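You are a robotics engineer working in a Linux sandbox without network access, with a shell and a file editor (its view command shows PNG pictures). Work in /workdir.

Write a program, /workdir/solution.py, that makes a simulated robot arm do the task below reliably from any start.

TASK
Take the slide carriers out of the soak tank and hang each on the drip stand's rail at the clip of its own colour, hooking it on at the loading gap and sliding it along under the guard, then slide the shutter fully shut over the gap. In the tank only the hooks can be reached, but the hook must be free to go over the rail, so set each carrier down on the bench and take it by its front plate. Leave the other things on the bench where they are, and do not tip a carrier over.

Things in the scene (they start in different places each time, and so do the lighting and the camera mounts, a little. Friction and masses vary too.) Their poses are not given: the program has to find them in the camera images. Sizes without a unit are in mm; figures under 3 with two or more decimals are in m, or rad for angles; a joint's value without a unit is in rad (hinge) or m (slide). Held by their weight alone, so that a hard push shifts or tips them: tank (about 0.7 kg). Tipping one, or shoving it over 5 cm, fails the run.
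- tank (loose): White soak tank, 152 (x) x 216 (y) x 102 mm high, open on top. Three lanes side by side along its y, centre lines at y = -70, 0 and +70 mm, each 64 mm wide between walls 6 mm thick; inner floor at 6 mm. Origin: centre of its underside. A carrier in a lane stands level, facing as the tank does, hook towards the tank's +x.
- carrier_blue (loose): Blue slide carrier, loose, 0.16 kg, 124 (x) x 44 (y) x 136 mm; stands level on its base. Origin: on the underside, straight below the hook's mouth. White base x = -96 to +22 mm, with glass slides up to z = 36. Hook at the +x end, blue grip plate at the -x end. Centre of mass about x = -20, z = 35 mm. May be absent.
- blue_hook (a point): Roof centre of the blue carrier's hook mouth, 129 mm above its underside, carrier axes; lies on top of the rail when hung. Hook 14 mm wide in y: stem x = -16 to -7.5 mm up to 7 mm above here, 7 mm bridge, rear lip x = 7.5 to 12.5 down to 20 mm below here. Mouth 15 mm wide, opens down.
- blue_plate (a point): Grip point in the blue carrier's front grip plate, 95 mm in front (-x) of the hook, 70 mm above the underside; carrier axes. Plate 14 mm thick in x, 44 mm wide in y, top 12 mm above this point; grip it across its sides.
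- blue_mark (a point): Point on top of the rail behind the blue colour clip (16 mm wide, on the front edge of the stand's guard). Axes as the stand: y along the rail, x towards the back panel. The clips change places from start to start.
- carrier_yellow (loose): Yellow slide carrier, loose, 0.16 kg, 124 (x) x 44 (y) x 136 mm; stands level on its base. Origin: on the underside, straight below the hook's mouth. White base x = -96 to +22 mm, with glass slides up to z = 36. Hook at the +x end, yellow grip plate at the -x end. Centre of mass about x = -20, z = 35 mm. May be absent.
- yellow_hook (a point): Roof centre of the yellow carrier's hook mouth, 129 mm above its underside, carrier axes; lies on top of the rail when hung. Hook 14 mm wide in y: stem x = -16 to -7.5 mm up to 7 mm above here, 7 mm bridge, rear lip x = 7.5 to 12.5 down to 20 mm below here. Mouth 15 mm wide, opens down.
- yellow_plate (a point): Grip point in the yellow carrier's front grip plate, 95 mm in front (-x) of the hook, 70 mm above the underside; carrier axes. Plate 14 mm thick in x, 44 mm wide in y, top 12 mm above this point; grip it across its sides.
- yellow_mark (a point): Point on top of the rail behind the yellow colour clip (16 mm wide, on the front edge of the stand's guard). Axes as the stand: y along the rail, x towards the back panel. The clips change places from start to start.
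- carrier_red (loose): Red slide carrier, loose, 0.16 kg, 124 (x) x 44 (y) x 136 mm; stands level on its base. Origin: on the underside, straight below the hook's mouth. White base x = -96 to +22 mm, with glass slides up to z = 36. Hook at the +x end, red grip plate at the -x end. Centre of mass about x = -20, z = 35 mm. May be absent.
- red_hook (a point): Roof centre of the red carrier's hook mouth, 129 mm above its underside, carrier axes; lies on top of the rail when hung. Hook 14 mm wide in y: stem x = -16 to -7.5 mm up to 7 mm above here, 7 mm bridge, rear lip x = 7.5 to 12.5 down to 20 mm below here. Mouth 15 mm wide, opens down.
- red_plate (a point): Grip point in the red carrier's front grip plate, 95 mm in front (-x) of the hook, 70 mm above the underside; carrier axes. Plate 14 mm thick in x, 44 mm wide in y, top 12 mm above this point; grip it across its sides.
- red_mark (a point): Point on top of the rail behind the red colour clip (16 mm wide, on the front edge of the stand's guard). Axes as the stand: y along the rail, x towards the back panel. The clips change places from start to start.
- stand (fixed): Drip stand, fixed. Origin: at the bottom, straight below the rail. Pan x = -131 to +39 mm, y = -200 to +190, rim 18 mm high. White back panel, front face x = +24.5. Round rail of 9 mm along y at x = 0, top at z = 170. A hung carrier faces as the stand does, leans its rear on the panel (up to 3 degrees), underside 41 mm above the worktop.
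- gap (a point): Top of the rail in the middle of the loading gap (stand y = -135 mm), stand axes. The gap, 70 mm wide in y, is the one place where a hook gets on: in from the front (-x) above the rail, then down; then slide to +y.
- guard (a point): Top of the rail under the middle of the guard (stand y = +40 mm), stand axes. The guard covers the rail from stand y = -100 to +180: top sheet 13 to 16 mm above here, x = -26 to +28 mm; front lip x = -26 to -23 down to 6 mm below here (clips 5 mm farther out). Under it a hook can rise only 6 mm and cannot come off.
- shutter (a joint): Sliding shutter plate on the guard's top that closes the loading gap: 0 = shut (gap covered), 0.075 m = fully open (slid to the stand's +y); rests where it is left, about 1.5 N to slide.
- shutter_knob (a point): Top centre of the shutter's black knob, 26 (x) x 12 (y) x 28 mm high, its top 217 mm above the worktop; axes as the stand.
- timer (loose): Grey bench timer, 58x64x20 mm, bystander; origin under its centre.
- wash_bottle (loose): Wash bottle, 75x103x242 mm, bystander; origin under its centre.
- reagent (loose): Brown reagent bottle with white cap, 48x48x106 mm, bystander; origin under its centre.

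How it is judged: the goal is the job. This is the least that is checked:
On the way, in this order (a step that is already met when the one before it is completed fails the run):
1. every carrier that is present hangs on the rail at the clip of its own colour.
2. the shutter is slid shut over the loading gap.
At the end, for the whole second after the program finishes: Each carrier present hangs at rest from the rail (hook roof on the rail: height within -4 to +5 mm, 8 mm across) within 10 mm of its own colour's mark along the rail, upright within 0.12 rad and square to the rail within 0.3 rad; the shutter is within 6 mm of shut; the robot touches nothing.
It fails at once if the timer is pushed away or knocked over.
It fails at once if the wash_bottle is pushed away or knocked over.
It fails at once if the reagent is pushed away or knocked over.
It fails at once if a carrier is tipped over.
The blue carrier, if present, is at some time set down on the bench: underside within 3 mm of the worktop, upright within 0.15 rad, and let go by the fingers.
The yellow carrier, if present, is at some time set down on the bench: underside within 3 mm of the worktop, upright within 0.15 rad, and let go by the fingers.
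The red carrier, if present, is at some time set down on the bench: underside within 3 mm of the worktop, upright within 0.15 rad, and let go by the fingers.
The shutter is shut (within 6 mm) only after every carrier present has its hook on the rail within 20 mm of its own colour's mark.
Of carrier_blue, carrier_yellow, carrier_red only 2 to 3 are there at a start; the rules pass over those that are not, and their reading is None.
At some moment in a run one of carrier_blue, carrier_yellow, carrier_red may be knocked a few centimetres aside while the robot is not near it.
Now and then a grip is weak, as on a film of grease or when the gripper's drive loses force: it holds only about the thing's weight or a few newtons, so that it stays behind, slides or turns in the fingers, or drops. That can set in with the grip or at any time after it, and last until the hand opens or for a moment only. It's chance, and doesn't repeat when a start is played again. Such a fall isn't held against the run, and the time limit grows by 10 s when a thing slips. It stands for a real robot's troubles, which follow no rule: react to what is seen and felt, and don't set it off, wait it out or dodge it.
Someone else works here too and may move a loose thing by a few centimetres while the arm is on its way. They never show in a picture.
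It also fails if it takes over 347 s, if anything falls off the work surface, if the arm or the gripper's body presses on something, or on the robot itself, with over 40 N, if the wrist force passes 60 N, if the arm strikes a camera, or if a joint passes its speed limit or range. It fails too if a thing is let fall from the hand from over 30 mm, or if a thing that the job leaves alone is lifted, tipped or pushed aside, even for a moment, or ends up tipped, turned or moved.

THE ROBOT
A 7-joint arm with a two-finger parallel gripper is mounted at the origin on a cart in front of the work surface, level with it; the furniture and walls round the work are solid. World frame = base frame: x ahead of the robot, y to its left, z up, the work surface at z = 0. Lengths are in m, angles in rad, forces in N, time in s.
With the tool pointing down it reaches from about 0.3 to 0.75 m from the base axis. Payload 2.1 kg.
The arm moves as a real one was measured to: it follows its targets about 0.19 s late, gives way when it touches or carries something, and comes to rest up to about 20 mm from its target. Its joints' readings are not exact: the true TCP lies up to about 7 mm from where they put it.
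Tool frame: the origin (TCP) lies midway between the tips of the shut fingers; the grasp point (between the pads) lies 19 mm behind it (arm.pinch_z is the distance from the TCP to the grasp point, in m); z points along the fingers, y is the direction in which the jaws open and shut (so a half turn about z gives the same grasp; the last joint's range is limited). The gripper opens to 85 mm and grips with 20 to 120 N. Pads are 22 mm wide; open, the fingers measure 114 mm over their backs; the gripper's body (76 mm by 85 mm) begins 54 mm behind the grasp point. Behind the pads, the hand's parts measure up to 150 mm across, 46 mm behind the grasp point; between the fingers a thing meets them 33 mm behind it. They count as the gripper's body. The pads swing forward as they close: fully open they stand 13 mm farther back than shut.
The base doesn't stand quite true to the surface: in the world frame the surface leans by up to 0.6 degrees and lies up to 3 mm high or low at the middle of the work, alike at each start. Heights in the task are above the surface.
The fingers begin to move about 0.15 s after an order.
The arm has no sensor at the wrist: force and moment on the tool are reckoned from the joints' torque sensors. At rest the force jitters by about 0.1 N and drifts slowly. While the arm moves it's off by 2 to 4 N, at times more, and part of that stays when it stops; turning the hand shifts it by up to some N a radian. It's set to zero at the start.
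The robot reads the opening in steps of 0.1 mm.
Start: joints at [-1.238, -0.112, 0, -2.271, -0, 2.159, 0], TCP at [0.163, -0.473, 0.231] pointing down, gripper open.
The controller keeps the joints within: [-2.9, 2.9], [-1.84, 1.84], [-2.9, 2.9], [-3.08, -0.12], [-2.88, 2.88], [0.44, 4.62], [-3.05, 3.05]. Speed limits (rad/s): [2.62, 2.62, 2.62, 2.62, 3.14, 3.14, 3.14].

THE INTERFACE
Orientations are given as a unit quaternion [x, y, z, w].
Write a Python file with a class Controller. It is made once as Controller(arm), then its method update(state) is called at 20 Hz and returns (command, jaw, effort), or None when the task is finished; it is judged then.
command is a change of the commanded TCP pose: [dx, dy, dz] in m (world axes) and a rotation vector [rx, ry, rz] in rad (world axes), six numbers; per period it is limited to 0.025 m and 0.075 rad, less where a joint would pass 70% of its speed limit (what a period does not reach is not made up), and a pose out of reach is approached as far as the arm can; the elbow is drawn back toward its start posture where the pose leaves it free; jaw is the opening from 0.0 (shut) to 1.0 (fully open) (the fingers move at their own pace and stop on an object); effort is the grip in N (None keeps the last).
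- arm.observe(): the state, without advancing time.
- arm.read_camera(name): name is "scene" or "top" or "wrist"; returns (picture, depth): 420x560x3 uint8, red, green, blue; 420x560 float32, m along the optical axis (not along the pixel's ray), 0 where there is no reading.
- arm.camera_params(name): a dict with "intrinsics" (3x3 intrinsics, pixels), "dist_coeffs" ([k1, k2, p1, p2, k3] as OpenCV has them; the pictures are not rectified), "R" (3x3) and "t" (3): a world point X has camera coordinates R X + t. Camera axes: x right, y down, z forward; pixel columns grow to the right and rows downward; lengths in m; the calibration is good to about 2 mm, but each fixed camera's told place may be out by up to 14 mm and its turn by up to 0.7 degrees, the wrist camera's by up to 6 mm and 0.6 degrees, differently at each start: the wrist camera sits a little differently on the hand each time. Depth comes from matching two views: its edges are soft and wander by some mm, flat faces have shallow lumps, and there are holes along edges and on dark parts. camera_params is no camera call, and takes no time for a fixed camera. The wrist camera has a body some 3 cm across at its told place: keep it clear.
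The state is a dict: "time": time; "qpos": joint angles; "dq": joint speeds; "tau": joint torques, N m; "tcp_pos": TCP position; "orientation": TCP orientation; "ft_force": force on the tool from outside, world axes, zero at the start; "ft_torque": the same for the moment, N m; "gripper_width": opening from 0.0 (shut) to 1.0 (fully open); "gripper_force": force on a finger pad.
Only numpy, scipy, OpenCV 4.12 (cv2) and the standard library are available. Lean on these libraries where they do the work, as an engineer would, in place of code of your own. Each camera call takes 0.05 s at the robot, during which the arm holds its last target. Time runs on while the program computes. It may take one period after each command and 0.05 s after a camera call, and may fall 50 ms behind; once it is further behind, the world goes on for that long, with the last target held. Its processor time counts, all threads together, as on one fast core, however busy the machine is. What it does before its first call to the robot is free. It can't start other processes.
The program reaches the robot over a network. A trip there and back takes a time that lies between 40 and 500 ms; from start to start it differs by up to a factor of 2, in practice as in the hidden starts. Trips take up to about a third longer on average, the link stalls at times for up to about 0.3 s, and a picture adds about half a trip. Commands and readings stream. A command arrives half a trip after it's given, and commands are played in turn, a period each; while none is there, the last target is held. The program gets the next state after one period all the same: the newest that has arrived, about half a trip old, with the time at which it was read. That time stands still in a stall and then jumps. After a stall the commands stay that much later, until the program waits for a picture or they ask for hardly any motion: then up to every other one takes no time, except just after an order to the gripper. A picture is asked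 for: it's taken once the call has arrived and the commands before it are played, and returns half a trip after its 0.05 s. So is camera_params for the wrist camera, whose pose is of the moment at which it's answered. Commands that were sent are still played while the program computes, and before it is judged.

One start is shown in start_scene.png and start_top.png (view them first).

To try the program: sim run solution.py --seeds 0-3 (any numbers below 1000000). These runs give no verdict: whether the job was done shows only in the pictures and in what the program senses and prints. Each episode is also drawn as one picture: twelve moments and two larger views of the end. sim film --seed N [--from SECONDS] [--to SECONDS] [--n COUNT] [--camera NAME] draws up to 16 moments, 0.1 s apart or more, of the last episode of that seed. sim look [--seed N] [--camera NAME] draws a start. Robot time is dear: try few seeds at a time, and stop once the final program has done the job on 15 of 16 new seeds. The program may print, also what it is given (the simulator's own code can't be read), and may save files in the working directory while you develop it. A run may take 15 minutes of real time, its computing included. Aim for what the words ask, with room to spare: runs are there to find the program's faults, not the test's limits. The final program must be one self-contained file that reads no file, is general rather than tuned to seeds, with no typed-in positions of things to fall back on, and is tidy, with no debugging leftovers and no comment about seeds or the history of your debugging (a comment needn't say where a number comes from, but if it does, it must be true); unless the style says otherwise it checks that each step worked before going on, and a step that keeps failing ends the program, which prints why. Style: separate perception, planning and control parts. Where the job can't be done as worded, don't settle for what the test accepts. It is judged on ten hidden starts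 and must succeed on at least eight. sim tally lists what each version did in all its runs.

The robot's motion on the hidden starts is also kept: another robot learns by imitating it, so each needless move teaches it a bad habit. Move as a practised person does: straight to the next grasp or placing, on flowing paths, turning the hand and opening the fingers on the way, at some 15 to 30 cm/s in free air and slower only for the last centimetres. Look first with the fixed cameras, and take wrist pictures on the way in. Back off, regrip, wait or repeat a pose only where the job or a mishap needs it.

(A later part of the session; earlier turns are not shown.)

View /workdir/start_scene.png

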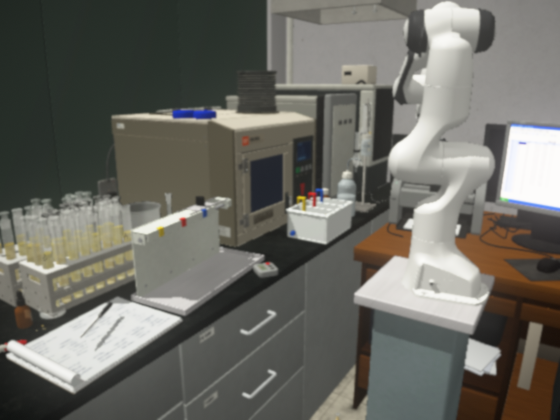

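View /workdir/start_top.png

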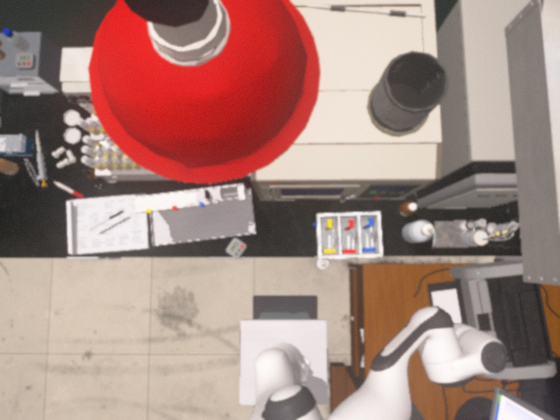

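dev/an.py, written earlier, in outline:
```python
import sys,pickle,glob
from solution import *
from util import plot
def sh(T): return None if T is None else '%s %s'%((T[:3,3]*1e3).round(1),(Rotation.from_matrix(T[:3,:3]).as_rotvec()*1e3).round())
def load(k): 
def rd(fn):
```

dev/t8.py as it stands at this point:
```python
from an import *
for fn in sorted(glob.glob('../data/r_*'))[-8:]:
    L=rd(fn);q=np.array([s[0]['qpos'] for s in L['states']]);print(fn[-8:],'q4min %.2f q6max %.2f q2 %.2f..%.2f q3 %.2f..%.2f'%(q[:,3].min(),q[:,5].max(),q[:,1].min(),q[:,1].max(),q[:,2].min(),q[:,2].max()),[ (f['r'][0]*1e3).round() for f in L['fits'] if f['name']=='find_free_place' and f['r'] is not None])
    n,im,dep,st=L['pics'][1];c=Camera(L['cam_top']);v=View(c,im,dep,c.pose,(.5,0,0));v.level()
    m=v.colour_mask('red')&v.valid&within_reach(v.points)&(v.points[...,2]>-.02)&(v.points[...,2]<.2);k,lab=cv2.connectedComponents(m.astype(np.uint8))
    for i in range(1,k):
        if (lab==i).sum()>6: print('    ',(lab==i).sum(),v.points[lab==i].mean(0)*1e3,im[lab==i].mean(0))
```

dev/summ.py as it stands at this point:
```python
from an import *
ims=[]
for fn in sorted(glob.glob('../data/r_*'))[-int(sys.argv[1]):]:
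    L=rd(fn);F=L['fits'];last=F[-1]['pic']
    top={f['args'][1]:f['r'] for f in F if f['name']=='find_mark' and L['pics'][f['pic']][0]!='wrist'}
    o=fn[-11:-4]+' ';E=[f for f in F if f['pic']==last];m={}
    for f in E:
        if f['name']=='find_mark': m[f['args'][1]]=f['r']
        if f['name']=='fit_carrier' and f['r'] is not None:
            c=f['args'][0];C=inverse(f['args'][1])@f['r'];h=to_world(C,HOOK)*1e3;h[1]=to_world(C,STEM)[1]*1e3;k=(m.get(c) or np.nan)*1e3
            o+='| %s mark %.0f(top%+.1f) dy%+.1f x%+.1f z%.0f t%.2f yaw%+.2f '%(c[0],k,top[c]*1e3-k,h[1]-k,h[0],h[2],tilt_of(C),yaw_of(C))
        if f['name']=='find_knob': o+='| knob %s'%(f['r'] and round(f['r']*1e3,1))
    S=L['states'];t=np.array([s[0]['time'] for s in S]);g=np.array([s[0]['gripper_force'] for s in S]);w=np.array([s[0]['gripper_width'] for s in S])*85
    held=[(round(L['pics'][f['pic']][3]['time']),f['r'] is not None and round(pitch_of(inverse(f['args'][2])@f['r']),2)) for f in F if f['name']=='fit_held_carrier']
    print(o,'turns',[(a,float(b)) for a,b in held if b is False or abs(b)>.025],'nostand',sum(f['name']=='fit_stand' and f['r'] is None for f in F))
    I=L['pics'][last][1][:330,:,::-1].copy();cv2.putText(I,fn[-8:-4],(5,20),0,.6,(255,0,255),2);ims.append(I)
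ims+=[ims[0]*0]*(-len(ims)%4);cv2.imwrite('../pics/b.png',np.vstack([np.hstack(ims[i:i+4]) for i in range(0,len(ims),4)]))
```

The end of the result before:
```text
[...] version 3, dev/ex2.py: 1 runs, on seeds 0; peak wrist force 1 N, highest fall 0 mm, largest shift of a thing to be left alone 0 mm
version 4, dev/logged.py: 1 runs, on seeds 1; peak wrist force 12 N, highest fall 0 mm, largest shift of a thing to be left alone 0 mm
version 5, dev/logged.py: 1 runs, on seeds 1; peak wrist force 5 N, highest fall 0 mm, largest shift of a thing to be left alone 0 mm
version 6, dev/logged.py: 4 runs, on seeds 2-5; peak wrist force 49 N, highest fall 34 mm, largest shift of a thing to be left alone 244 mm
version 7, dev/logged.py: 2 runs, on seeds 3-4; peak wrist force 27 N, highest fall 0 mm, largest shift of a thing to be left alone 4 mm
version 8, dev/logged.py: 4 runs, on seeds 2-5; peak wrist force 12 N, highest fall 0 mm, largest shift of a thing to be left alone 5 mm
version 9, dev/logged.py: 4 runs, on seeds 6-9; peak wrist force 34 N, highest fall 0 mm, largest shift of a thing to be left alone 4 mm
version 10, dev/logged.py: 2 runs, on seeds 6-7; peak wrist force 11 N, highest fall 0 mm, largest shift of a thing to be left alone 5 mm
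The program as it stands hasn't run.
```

```bash
cd /workdir && sed -n 312,380p dev/p4_plan.py; sim --help; sim run --help
```

```text
            raise Mishap("the fingers ran into something")
        yield from hand.order_jaws(0.0, LIGHT_GRIP)     # lightly, as the pads swing down in closing

    def confirm_grip(self, colour, point, width):
        """Wait for the jaws to meet the carrier at `point`, then grip firmly."""
        hand = self.hand
        yield from hand.wait_for(lambda: hand.width < width - 4 * MM or (
            hand.width < width + 1.5 * MM and (hand.state["gripper_force"] > 5 or hand.jaws_at_rest)))
        closed_to, short = hand.width, (hand.pose - hand.target)[2, 3]
        if abs(closed_to - width) > 4 * MM or short > 8 * MM:
            yield from self.let_go(width + 28 * MM)
            yield from hand.hold(0.2)
            raise Mishap(f"the jaws closed to {closed_to / MM:.0f} mm, {short / MM:.0f} mm above the grip")
        yield from hand.order_jaws(0.0, FIRM_GRIP)
        self.held = between_jaws(inverse(hand.pose) @ self.world.carriers[colour], point)
        self.grip_width, self.taken_from = hand.width, self.world.carriers[colour]
        weight = np.array([0, 0, -CARRIER_WEIGHT])
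        lever = hand.pose[:3, :3] @ to_world(self.held, CARRIER_CENTRE)
        hand.load = np.r_[weight, np.cross(lever, weight)]

    def let_go(self, opening):
        hand = self.hand
        hand.load = np.zeros(6)
        yield from hand.order_jaws(opening)
        yield from hand.hold(0.1)       # the arm's own lag gives the fingers the rest of their time

    def check_still_held(self, colour):
        hand = self.hand
        self.world.carriers[colour] = hand.pose @ self.held
        if hand.width < self.grip_width - 6 * MM:
            hand.load = np.zeros(6)
            moved = np.linalg.norm((self.world.carriers[colour] - self.taken_from)[:2, 3])
            stayed_behind = moved < 0.012
            if stayed_behind:
                self.world.carriers[colour] = self.taken_from
            raise Mishap("slipped out of the fingers", lost=not stayed_behind)

    def carry(self, colour, *legs, limit=12, within=None, **options):
        """Move the held carrier through poses of its own; returns False if something stopped it."""
        hand, blocked = self.hand, self.pushed(limit)
        arrived = yield from hand.move(
            *[Leg(leg.goal @ inverse(self.held), leg.speed) for leg in legs],
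            until=lambda: hand.width < self.grip_width - 6 * MM or blocked(), **options)
        if arrived and within:
            yield from hand.settle(within, patience=0.4, free=options.get("free", EVERY_WAY))
        self.check_still_held(colour)
        if not arrived:
            yield from hand.give_way()
            self.check_still_held(colour)
        return arrived

    def check_hold(self, colour, view):
        """Update the carrier's pose in the hand from a view; returns whether the hold will do.

        A small turn that has stopped is made up for by tilting the hand.
        """
        self.check_still_held(colour)
        expected = self.world.carriers[colour]
        seen = fit_held_carrier(view, colour, self.world.stand, expected)
        if seen is None:
            return False
        self.held = between_jaws(inverse(self.hand.pose) @ seen, PLATE)
        self.world.carriers[colour] = self.hand.pose @ self.held
        change = PLATE_GRIP @ self.held
        return (tilt_of(change) < 0.22 and np.linalg.norm(to_world(change, PLATE) - PLATE) < 0.012
                and to_world(self.world.carriers[colour], HEEL)[2] > self.world.bench_z + 7 * MM)

    # ---- the steps --------------------------------------------------------------------

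usage: sim [-h] {run,look,film,tally} ...

positional arguments:
  {run,look,film,tally}

options:
  -h, --help            show this help message and exit
usage: sim run [-h] [--seeds SEEDS] [--film] program

positional arguments:
  program

options:
  -h, --help     show this help message and exit
  --seeds SEEDS
  --film
```

```bash
cd /workdir && sim run dev/logged.py --seeds 10-13; cd dev; python3 summ.py 4
```

```text
seed 10: ran (42.62 s, 0.57 s of it while the program computed)
  peaks (forces smoothed over 0.04 s; joint_speed as a share of its limit): {'wrist_N': 11.18, 'joint_speed': 0.26}; upsets: ['carrier_blue knocked at 19.6 s']
  printed:
    log /workdir/data/r_081445_2427.pkl
seed 11: ran (40.53 s, 0.57 s of it while the program computed)
  peaks (forces smoothed over 0.04 s; joint_speed as a share of its limit): {'wrist_N': 7.9, 'joint_speed': 0.25}; upsets: ['carrier_red knocked at 24.0 s']
  printed:
    log /workdir/data/r_081445_2430.pkl
seed 12: ran (40.45 s, 0.55 s of it while the program computed)
  peaks (forces smoothed over 0.04 s; joint_speed as a share of its limit): {'wrist_N': 9.05, 'joint_speed': 0.24}; upsets: ['carrier_blue knocked at 15.7 s']
  printed:
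    log /workdir/data/r_081445_2428.pkl
seed 13: ran (67.39 s, 0.97 s of it while the program computed)
  peaks (forces smoothed over 0.04 s; joint_speed as a share of its limit): {'wrist_N': 9.49, 'joint_speed': 0.27}; upsets: ['carrier_blue knocked at 50.0 s']
  printed:
    log /workdir/data/r_081445_2432.pkl
    55.5 s, blue: isn't at its clip
seed 10 drawn, picture: /workdir/pics/film_32_10.png
seed 11 drawn, picture: /workdir/pics/film_32_11.png
seed 12 drawn, picture: /workdir/pics/film_32_12.png
seed 13 drawn, picture: /workdir/pics/film_32_13.png
4 run
45_2427 | b mark 141(top+2.2) dy-1.8 x-0.3 z172 t0.04 yaw-0.04 | y mark 43(top+0.6) dy-2.3 x+2.1 z170 t0.01 yaw+0.01 | knob -134.9 turns [] nostand 0
45_2428 | b mark -53(top-0.4) dy+0.2 x-0.7 z171 t0.05 yaw+0.01 | y mark 43(top-0.3) dy-1.8 x+1.1 z170 t0.02 yaw+0.02 | knob -134.7 turns [] nostand 0
45_2430 | b mark 49(top-1.6) dy-2.3 x+2.0 z170 t0.04 yaw+0.01 | r mark 137(top-0.8) dy-1.6 x+0.3 z170 t0.03 yaw-0.01 | knob -135.1 turns [] nostand 0
45_2432 | b mark 42(top-0.2) dy+1.1 x-1.7 z169 t0.04 yaw+0.01 | y mark 140(top+0.2) dy-1.1 x+0.9 z169 t0.02 yaw-0.02 | r mark -44(top-0.6) dy-3.0 x+1.8 z170 t0.04 yaw-0.01 | knob -133.8 turns [(50, 0.14)] nostand 0
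```

View /workdir/pics/film_32_13.png

View /workdir/pics/b.png

```bash
cd /workdir; sim tally | tail -3; cd dev; python3 an.py 2432
```

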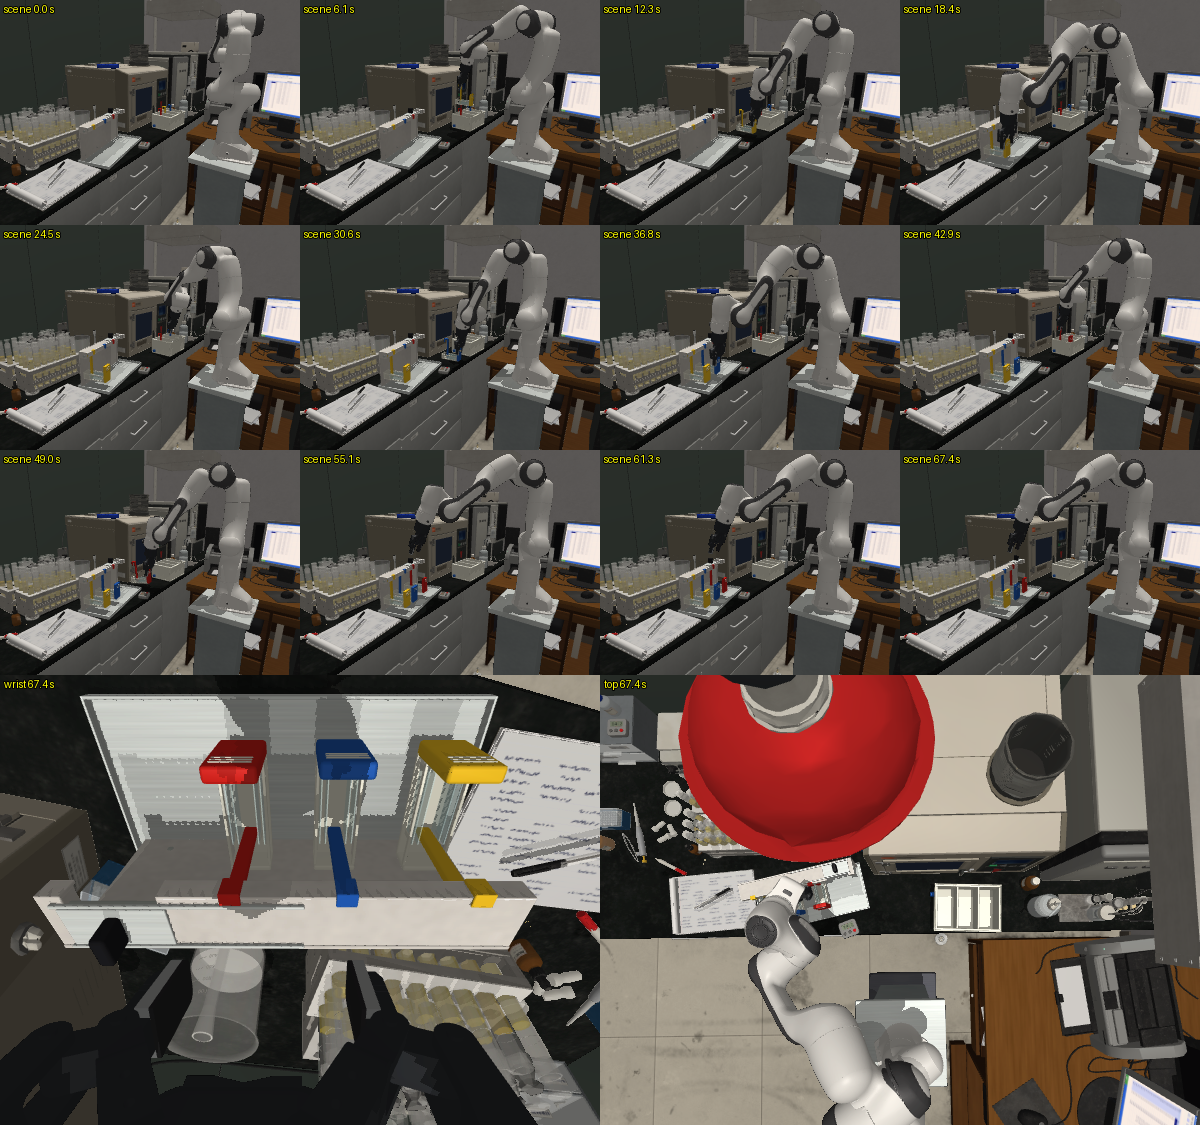

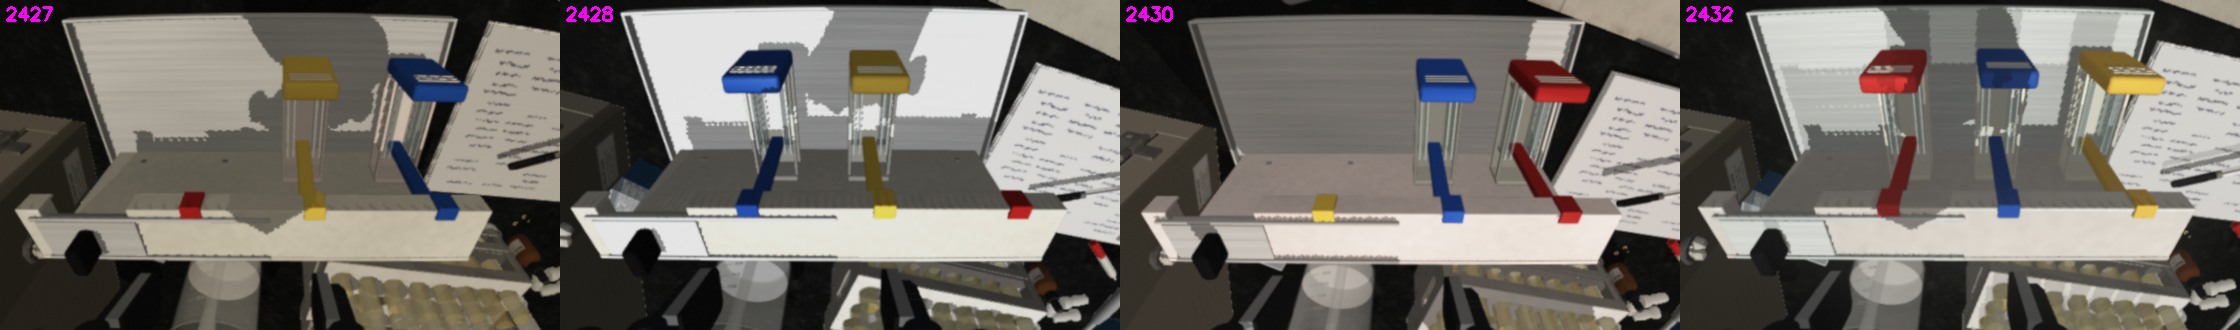

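```text
version 9, dev/logged.py: 4 runs, on seeds 6-9; peak wrist force 34 N, highest fall 0 mm, largest shift of a thing to be left alone 4 mm
version 10, dev/logged.py: 6 runs, on seeds 6-7,10-13; peak wrist force 11 N, highest fall 0 mm, largest shift of a thing to be left alone 6 mm
The program as it stands hasn't run.
0.00 set_on_bench/approach/go_and_look/move | 2.62 set_on_bench/approach/go_and_look/settle | 2.98 set_on_bench/reach_and_close/move | 4.12 set_on_bench/reach_and_close/order_jaws | 4.17 set_on_bench/confirm_grip/wait_for | 4.61 set_on_bench/confirm_grip/order_jaws | 4.66 set_on_bench/carry/move | 7.65 set_on_bench/carry/settle | 7.91 set_on_bench/let_go/order_jaws | 7.96 set_on_bench/let_go/hold | 8.06 hang/approach/go_and_look/move | 8.81 hang/approach/go_and_look/settle | 9.31 hang/reach_and_close/move | 10.51 hang/reach_and_close/order_jaws | 10.57 hang/confirm_grip/wait_for | 11.04 hang/confirm_grip/order_jaws | 11.10 hang/carry/move | 12.80 hang/carry/settle | 13.15 hang/hook_on/carry/move | 14.73 hang/hook_on/carry/settle | 14.99 hang/slide_to_mark/carry/move | 17.29 hang/slide_to_mark/carry/settle | 17.59 hang/slide_to_mark/let_go/order_jaws | 17.94 hang/slide_to_mark/let_go/hold | 18.04 set_on_bench/approach/go_and_look/move | 21.51 set_on_bench/approach/go_and_look/settle | 21.93 set_on_bench/reach_and_close/move | 23.31 set_on_bench/reach_and_close/order_jaws | 23.36 set_on_bench/confirm_grip/wait_for | 23.91 set_on_bench/confirm_grip/order_jaws | 23.95 set_on_bench/carry/move | 27.06 set_on_bench/carry/settle | 27.26 set_on_bench/let_go/order_jaws | 27.31 set_on_bench/let_go/hold | 27.41 hang/approach/go_and_look/move | 28.15 hang/approach/go_and_look/settle | 28.65 hang/reach_and_close/move | 29.88 hang/reach_and_close/order_jaws | 29.93 hang/confirm_grip/wait_for | 30.37 hang/confirm_grip/order_jaws | 30.42 hang/carry/move | 32.40 hang/carry/settle | 32.70 hang/hook_on/carry/move | 34.24 hang/hook_on/carry/settle | 34.49 hang/slide_to_mark/carry/move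 | 36.19 hang/slide_to_mark/carry/settle | 36.49 hang/slide_to_mark/let_go/order_jaws | 36.83 hang/slide_to_mark/let_go/hold | 36.93 set_on_bench/approach/go_and_look/move | 39.72 set_on_bench/approach/go_and_look/settle | 40.27 set_on_bench/reach_and_close/move | 41.57 set_on_bench/reach_and_close/order_jaws | 41.62 set_on_bench/confirm_grip/wait_for | 42.10 set_on_bench/confirm_grip/order_jaws | 42.15 set_on_bench/carry/move | 44.64 set_on_bench/carry/settle | 44.75 set_on_bench/let_go/order_jaws | 44.80 set_on_bench/let_go/hold | 44.90 hang/approach/go_and_look/move | 45.65 hang/approach/go_and_look/settle | 46.00 hang/reach_and_close/move | 47.09 hang/reach_and_close/order_jaws | 47.15 hang/confirm_grip/wait_for | 47.60 hang/confirm_grip/order_jaws | 47.64 hang/carry/move | 49.40 hang/carry/settle | 49.70 hang/hook_on/carry/move | 51.49 hang/hook_on/carry/settle | 51.74 hang/slide_to_mark/carry/move | 52.89 hang/slide_to_mark/carry/settle | 53.34 hang/slide_to_mark/let_go/order_jaws | 53.69 hang/slide_to_mark/let_go/hold | 53.79 shut_shutter/go_and_look/move | 54.94 shut_shutter/go_and_look/settle | 55.28 move_along_rail/approach/go_and_look/move | 56.62 move_along_rail/approach/go_and_look/settle | 56.98 move_along_rail/reach_and_close/move | 58.12 move_along_rail/reach_and_close/order_jaws | 58.17 move_along_rail/confirm_grip/wait_for | 58.51 move_along_rail/confirm_grip/order_jaws | 58.57 move_along_rail/slide_to_mark/carry/move | 59.16 move_along_rail/slide_to_mark/carry/settle | 59.57 move_along_rail/slide_to_mark/let_go/order_jaws | 59.87 move_along_rail/slide_to_mark/let_go/hold | 59.96 shut_shutter/go_and_look/move | 61.12 shut_shutter/go_and_look/settle | 61.42 shut_shutter/move | 63.42 shut_shutter/settle | 64.02 shut_shutter/go_and_look/move | 64.87 shut_shutter/go_and_look/settle | 65.46 
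0.6 1 fit_stand [] [576.6 333.3   5.8] [  0.   0. 213.] 18ms
0.6 1 find_mark ['blue'] 41.67277948052735 4ms
0.6 1 find_mark ['yellow'] 140.46298022345175 0ms
0.6 1 find_mark ['red'] -44.379022200014624 4ms
3.2 2 fit_carrier ['yellow'] [ 518.1 -235.2    5.7] [-11.  -3.  18.] hook-guess [ -7.2 -15.2  -0.3] 20ms
3.2 2 plate_is_free [] False 5ms
4.4 3 find_free_place [] [532.   57.3   5.8] 16ms
9.7 4 fit_stand [] [558.  323.7  -0.2] [  0.  -0. 266.] 12ms
9.7 4 fit_carrier ['yellow'] [524.6  35.8  -0.7] [-12.   4.  52.] hook-guess [ 0.1 -2.4  0.3] hook@stand [-106.2 -262.6  128.5] [ -11.9    5.5 -160.9] 20ms
9.7 4 plate_is_free [] True 4ms
11.8 6 fit_held_carrier ['yellow'] [524.5  36.5  29.8] [-17.   1.  57.] hook-guess [-0.5  1.7  0.5] 24ms
13.4 7 fit_stand [] [570.7 325.3   0.4] [  0.  -0. 211.] 12ms
13.4 7 fit_held_carrier ['yellow'] [552.6 176.4  70.3] [  9.   3. 235.] hook-guess [-0.1  0.5  0. ] hook@stand [ -48.7 -143.2  198.9] [ 9.1  1.7 21.4] 24ms
17.8 8 fit_stand [] [566.9 327.9   2.2] [ -0.   0. 212.] 20ms
17.8 8 fit_held_carrier ['yellow'] [540.3 464.7  42.6] [-14.  -1. 230.] hook-guess [-1.1  2.4  0.5] hook@stand [  2.7 141.  169.4] [-14.    0.8  16.7] 20ms
22.4 10 fit_carrier ['blue'] [ 507.4 -306.8    5. ] [-10.  -1. -78.] hook-guess [-2.  -6.4 -1. ] 23ms
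22.4 10 plate_is_free [] False 0ms
23.7 11 spot_hung_plate ['yellow'] 139.5173323003233 4ms
23.7 11 find_free_place [] [532.    9.3   5.8] 12ms
29.0 12 fit_stand [] [570.1 325.9  -0.4] [  0.  -0. 219.] 16ms
29.0 12 fit_carrier ['blue'] [525.7 -12.4  -0.4] [-19.   3.  88.] hook-guess [ 0.9 -1.7  0.9] hook@stand [-116.1 -317.6  129. ] [ -19.     5.1 -125.1] 16ms
29.0 12 plate_is_free [] True 4ms
30.2 13 spot_hung_plate ['yellow'] 139.5780898031354 0ms
31.1 14 fit_held_carrier ['blue'] [525.1 -11.3  29. ] [-29.  -4.  97.] hook-guess [-1.1  2.6  0.7] 25ms
32.9 15 fit_stand [] [571.1 324.7   0.4] [  0.  -0. 209.] 16ms
32.9 15 fit_held_carrier ['blue'] [550.8 186.5  69.4] [ 12.   9. 228.] hook-guess [ 0.1  1.2 -0.3] hook@stand [ -47.5 -132.9  198. ] [12.8  7.8 14.2] 24ms
36.7 16 fit_stand [] [567.4 327.6   2.1] [  0.  -0. 214.] 20ms
36.7 16 fit_held_carrier ['blue'] [561.5 368.5  41.7] [ 13.   7. 226.] hook-guess [-0.4  0.7  0.5] hook@stand [  3.6  39.5 168.5] [14.1  5.7 12.9] 20ms
40.7 18 fit_carrier ['red'] [ 515.3 -167.4    5.5] [  0.  -4. -55.] hook-guess [-0.9 -0.2 -0.5] 20ms
40.7 18 plate_is_free [] False 4ms
41.9 19 spot_hung_plate ['yellow'] 139.5780898031354 4ms
41.9 19 spot_hung_plate ['blue'] 36.006799622356915 0ms
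41.9 19 find_free_place [] [560.   65.3   5.8] 12ms
46.2 20 fit_stand [] [570.5 325.9  -0.1] [  0.  -0. 217.] 16ms
46.2 20 fit_carrier ['red'] [553.2  43.9  -0.3] [-9. -1. 98.] hook-guess [ 0.  -2.7  0.7] hook@stand [ -77.4 -270.2  128.9] [  -8.8    0.1 -115.4] 23ms
46.2 20 plate_is_free [] True 4ms
47.4 21 spot_hung_plate ['yellow'] 139.6388473059475 4ms
47.4 21 spot_hung_plate ['blue'] 36.0798437834512 0ms
48.4 22 fit_held_carrier ['red'] [553.2  44.9  30. ] [ -6.  -2. 102.] hook-guess [-0.2  0.9  0.1] 24ms
49.9 23 fit_stand [] [570.6 325.    0.4] [  0.  -0. 211.] 16ms
49.9 23 fit_held_carrier ['red'] [541.8 182.8  55.4] [-13. 140. 210.] hook-guess [  7.3   1.7 -15.3] hook@stand [ -39.9 -133.6  182.7] [  1.9 140.7  -2.9] 28ms
53.6 24 fit_stand [] [567.9 328.6   2.1] [  0.  -0. 214.] 16ms
53.6 24 fit_held_carrier ['red'] [579.4 284.9  42. ] [ 30.  10. 211.] hook-guess [ 0.8 -2.7 -0.8] hook@stand [  2.8 -49.1 168.8] [30.9  6.2 -2.6] 28ms
55.5 25 fit_stand [] [570.  325.1   1.3] [  0.   0. 207.] 16ms
55.5 25 find_mark ['blue'] 42.51686970624741 0ms
55.5 25 fit_carrier ['blue'] [557.  397.2  40.9] [ 36. -38. 223.] hook-guess [-10.1  25.9  -0.9] hook@stand [ -2.8  68.8 168.4] [ 31.5 -41.7   9.9] 24ms
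55.5 25 find_mark ['yellow'] 140.65995663384388 0ms
55.5 25 fit_carrier ['yellow'] [542.9 462.3  42. ] [  3. -15. 191.] hook-guess [ 0.5 -2.3 -0.7] hook@stand [  0.7 139.3 169.6] [  1.7 -14.8 -22.3] 20ms
55.5 25 find_mark ['red'] -43.176577681047355 0ms
55.5 25 fit_carrier ['red'] [582.6 278.   41.8] [-37.  -1. 201.] hook-guess [ 1.5 -1.2 -0.3] hook@stand [  2.7 -44.3 169.4] [-36.7   2.7 -12.9] 20ms
57.2 26 fit_stand [] [569.  328.1   2.5] [ -0.  -0. 216.] 16ms
57.2 26 fit_carrier ['blue'] [557.3 395.4  42.2] [ -8. -40. 212.] hook-guess [-0.5  3.9  1.4] hook@stand [ -2.   70.1 168.6] [-12.6 -38.7  -1.4] 20ms
57.2 26 fit_carrier ['yellow'] [542.4 464.1  42.8] [  7.  -1. 220.] hook-guess [1.2 1.4 0.9] hook@stand [  2.6 137.8 169.3] [ 6.9 -2.   7.1] 20ms
59.8 27 fit_stand [] [567.1 327.8   2.3] [  0.  -0. 217.] 12ms
59.8 27 fit_held_carrier ['blue'] [558.  372.3  41.2] [ -5.   2. 225.] hook-guess [-2.2  2.2 -0.7] hook@stand [  1.   46.3 167.9] [-5.   2.7 11.8] 20ms
61.7 28 fit_stand [] [569.9 325.7   1.9] [  0.   0. 209.] 16ms
61.7 28 find_mark ['blue'] 42.033625269974095 0ms
61.7 28 fit_carrier ['blue'] [562.3 370.6  42.2] [ 29. -26. 222.] hook-guess [ 0.6 -3.9  0.9] hook@stand [ -1.6  41.9 169.2] [ 26.5 -29.3   9.1] 20ms
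61.7 28 find_mark ['yellow'] 140.3146488857195 0ms
61.7 28 fit_carrier ['yellow'] [542.  465.4  43.2] [ 13. -16. 212.] hook-guess [-2.3  0.4  0.3] hook@stand [  0.1 140.8 170.2] [ 11.  -17.6  -1.3] 24ms
61.7 28 find_mark ['red'] -43.584923614204676 4ms
61.7 28 fit_carrier ['red'] [582.3 278.4  42.5] [-35.  -5. 209.] hook-guess [-0.8  0.1  0.7] hook@stand [  2.  -44.5 169.4] [-35.6  -1.4  -4.6] 16ms
61.7 28 find_knob [] -66.67687127954997 12ms
65.9 29 fit_stand [] [569.8 325.8   1.9] [  0.   0. 213.] 12ms
65.9 29 find_mark ['blue'] 41.90766606834785 4ms
65.9 29 fit_carrier ['blue'] [562.6 370.5  42.4] [ 33. -29. 222.] hook-guess [-0.  -0.6  0.2] hook@stand [ -1.7  41.4 169.4] [ 29.8 -32.4   8.3] 19ms
65.9 29 find_mark ['yellow'] 140.2653473637682 0ms
65.9 29 fit_carrier ['yellow'] [542.6 463.   42.3] [ 16. -10. 193.] hook-guess [ 1.3 -2.6 -0.9] hook@stand [  0.9 138.  169.3] [ 14.4 -12.  -20.7] 20ms
65.9 29 find_mark ['red'] -43.74453943220369 3ms
65.9 29 fit_carrier ['red'] [582.5 278.1  42.8] [-34.  -8. 203.] hook-guess [-0.2 -0.5  0.4] hook@stand [  1.8 -44.8 169.9] [-34.8  -4.7 -10.6] 16ms
65.9 29 find_knob [] -133.83882411933124 12ms
```

```bash
cd /workdir/dev; cat > shift.py <<'E'
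from an import *
ims=[]
for fn in sorted(glob.glob('../data/r_*'))[-int(sys.argv[1]):]:
    L=rd(fn);T=[p for p in L['pics'] if p[0]=='top']
    a=T[0][1].astype(int)
    row=[]
    for p in [T[0]]+T[-2:]:
        b=p[1].astype(int)
        d=np.clip(128+2*(b-a),0,255).astype(np.uint8) if p is not T[0] else p[1]
        I=cv2.resize(d[160:260,190:470,::-1],None,fx=2.4,fy=2.4,interpolation=cv2.INTER_NEAREST);cv2.putText(I,fn[-8:-4]+' %.0f'%p[3]['time'],(5,20),0,.6,(255,0,255),2);row.append(I)
    ims.append(np.hstack(row))
cv2.imwrite('../pics/b.png',np.vstack(ims))
E
python3 shift.py 6
```

View /workdir/pics/b.png

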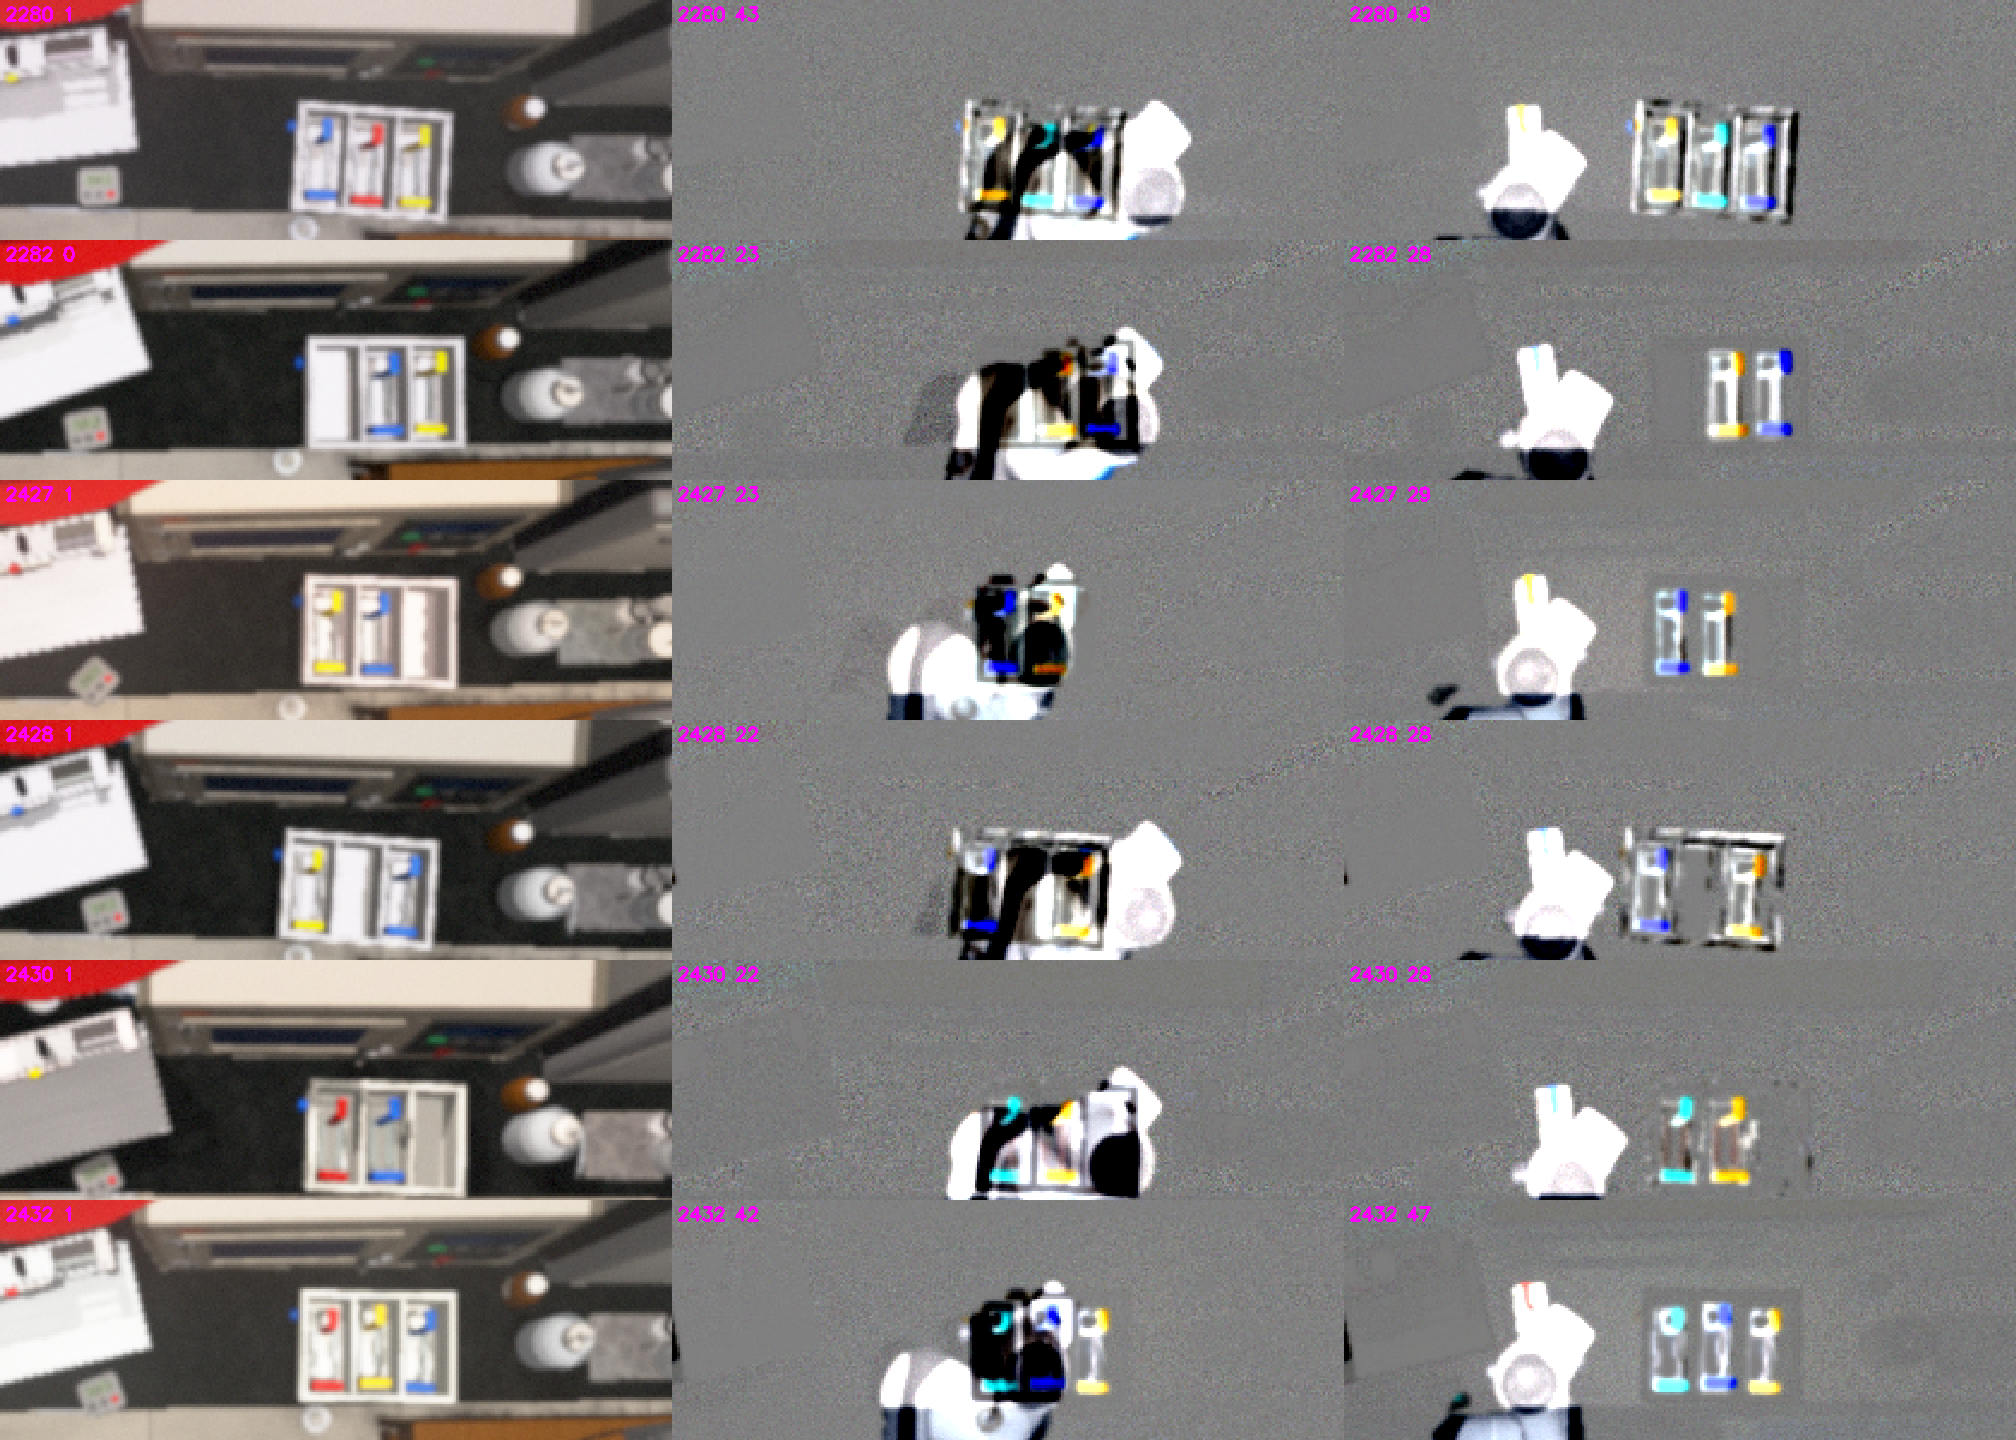

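```bash
cd /workdir/dev; cat > shift2.py <<'E'
from an import *
ims=[]
for pid in sys.argv[1:]:
    L=rd(glob.glob('../data/r_*_%s.pkl'%pid)[0]);T=[p for p in L['pics'] if p[0]=='top']
    a=T[0][1].astype(int)
    row=[]
    for p in T[:8]:
        b=p[1].astype(int)
        d=np.clip(128+2*(b-a),0,255).astype(np.uint8) if p is not T[0] else p[1]
        I=cv2.resize(d[180:260,295:395,::-1],None,fx=2.4,fy=2.4,interpolation=cv2.INTER_NEAREST);cv2.putText(I,pid+' %.0f'%p[3]['time'],(5,20),0,.6,(255,0,255),2);row.append(I)
    row+=[row[0]*0]*(8-len(row))
    ims.append(np.hstack(row))
cv2.imwrite('../pics/c.png',np.vstack(ims))
E
python3 shift2.py 2280 2428 2430; python3 an.py 2280 2 9 | head -8
```

View /workdir/pics/c.png

```text
2.57 set_on_bench/approach/go_and_look/settle | 3.17 set_on_bench/reach_and_close/move | 4.54 set_on_bench/reach_and_close/order_jaws | 4.59 set_on_bench/confirm_grip/wait_for | 5.08 set_on_bench/confirm_grip/order_jaws | 5.12 set_on_bench/carry/move | 7.98 set_on_bench/carry/settle | 8.18 set_on_bench/let_go/order_jaws | 8.23 set_on_bench/let_go/hold | 8.33 hang/approach/go_and_look/move
3.6 2 fit_carrier ['red'] [ 503.7 -249.2    7.8] [-17.   1. -40.] hook-guess [ 5.  -4.6  1.8] 23ms
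3.6 2 plate_is_free [] False 4ms
4.9 3 find_free_place [] [520.   -4.6   2. ] 11ms
```

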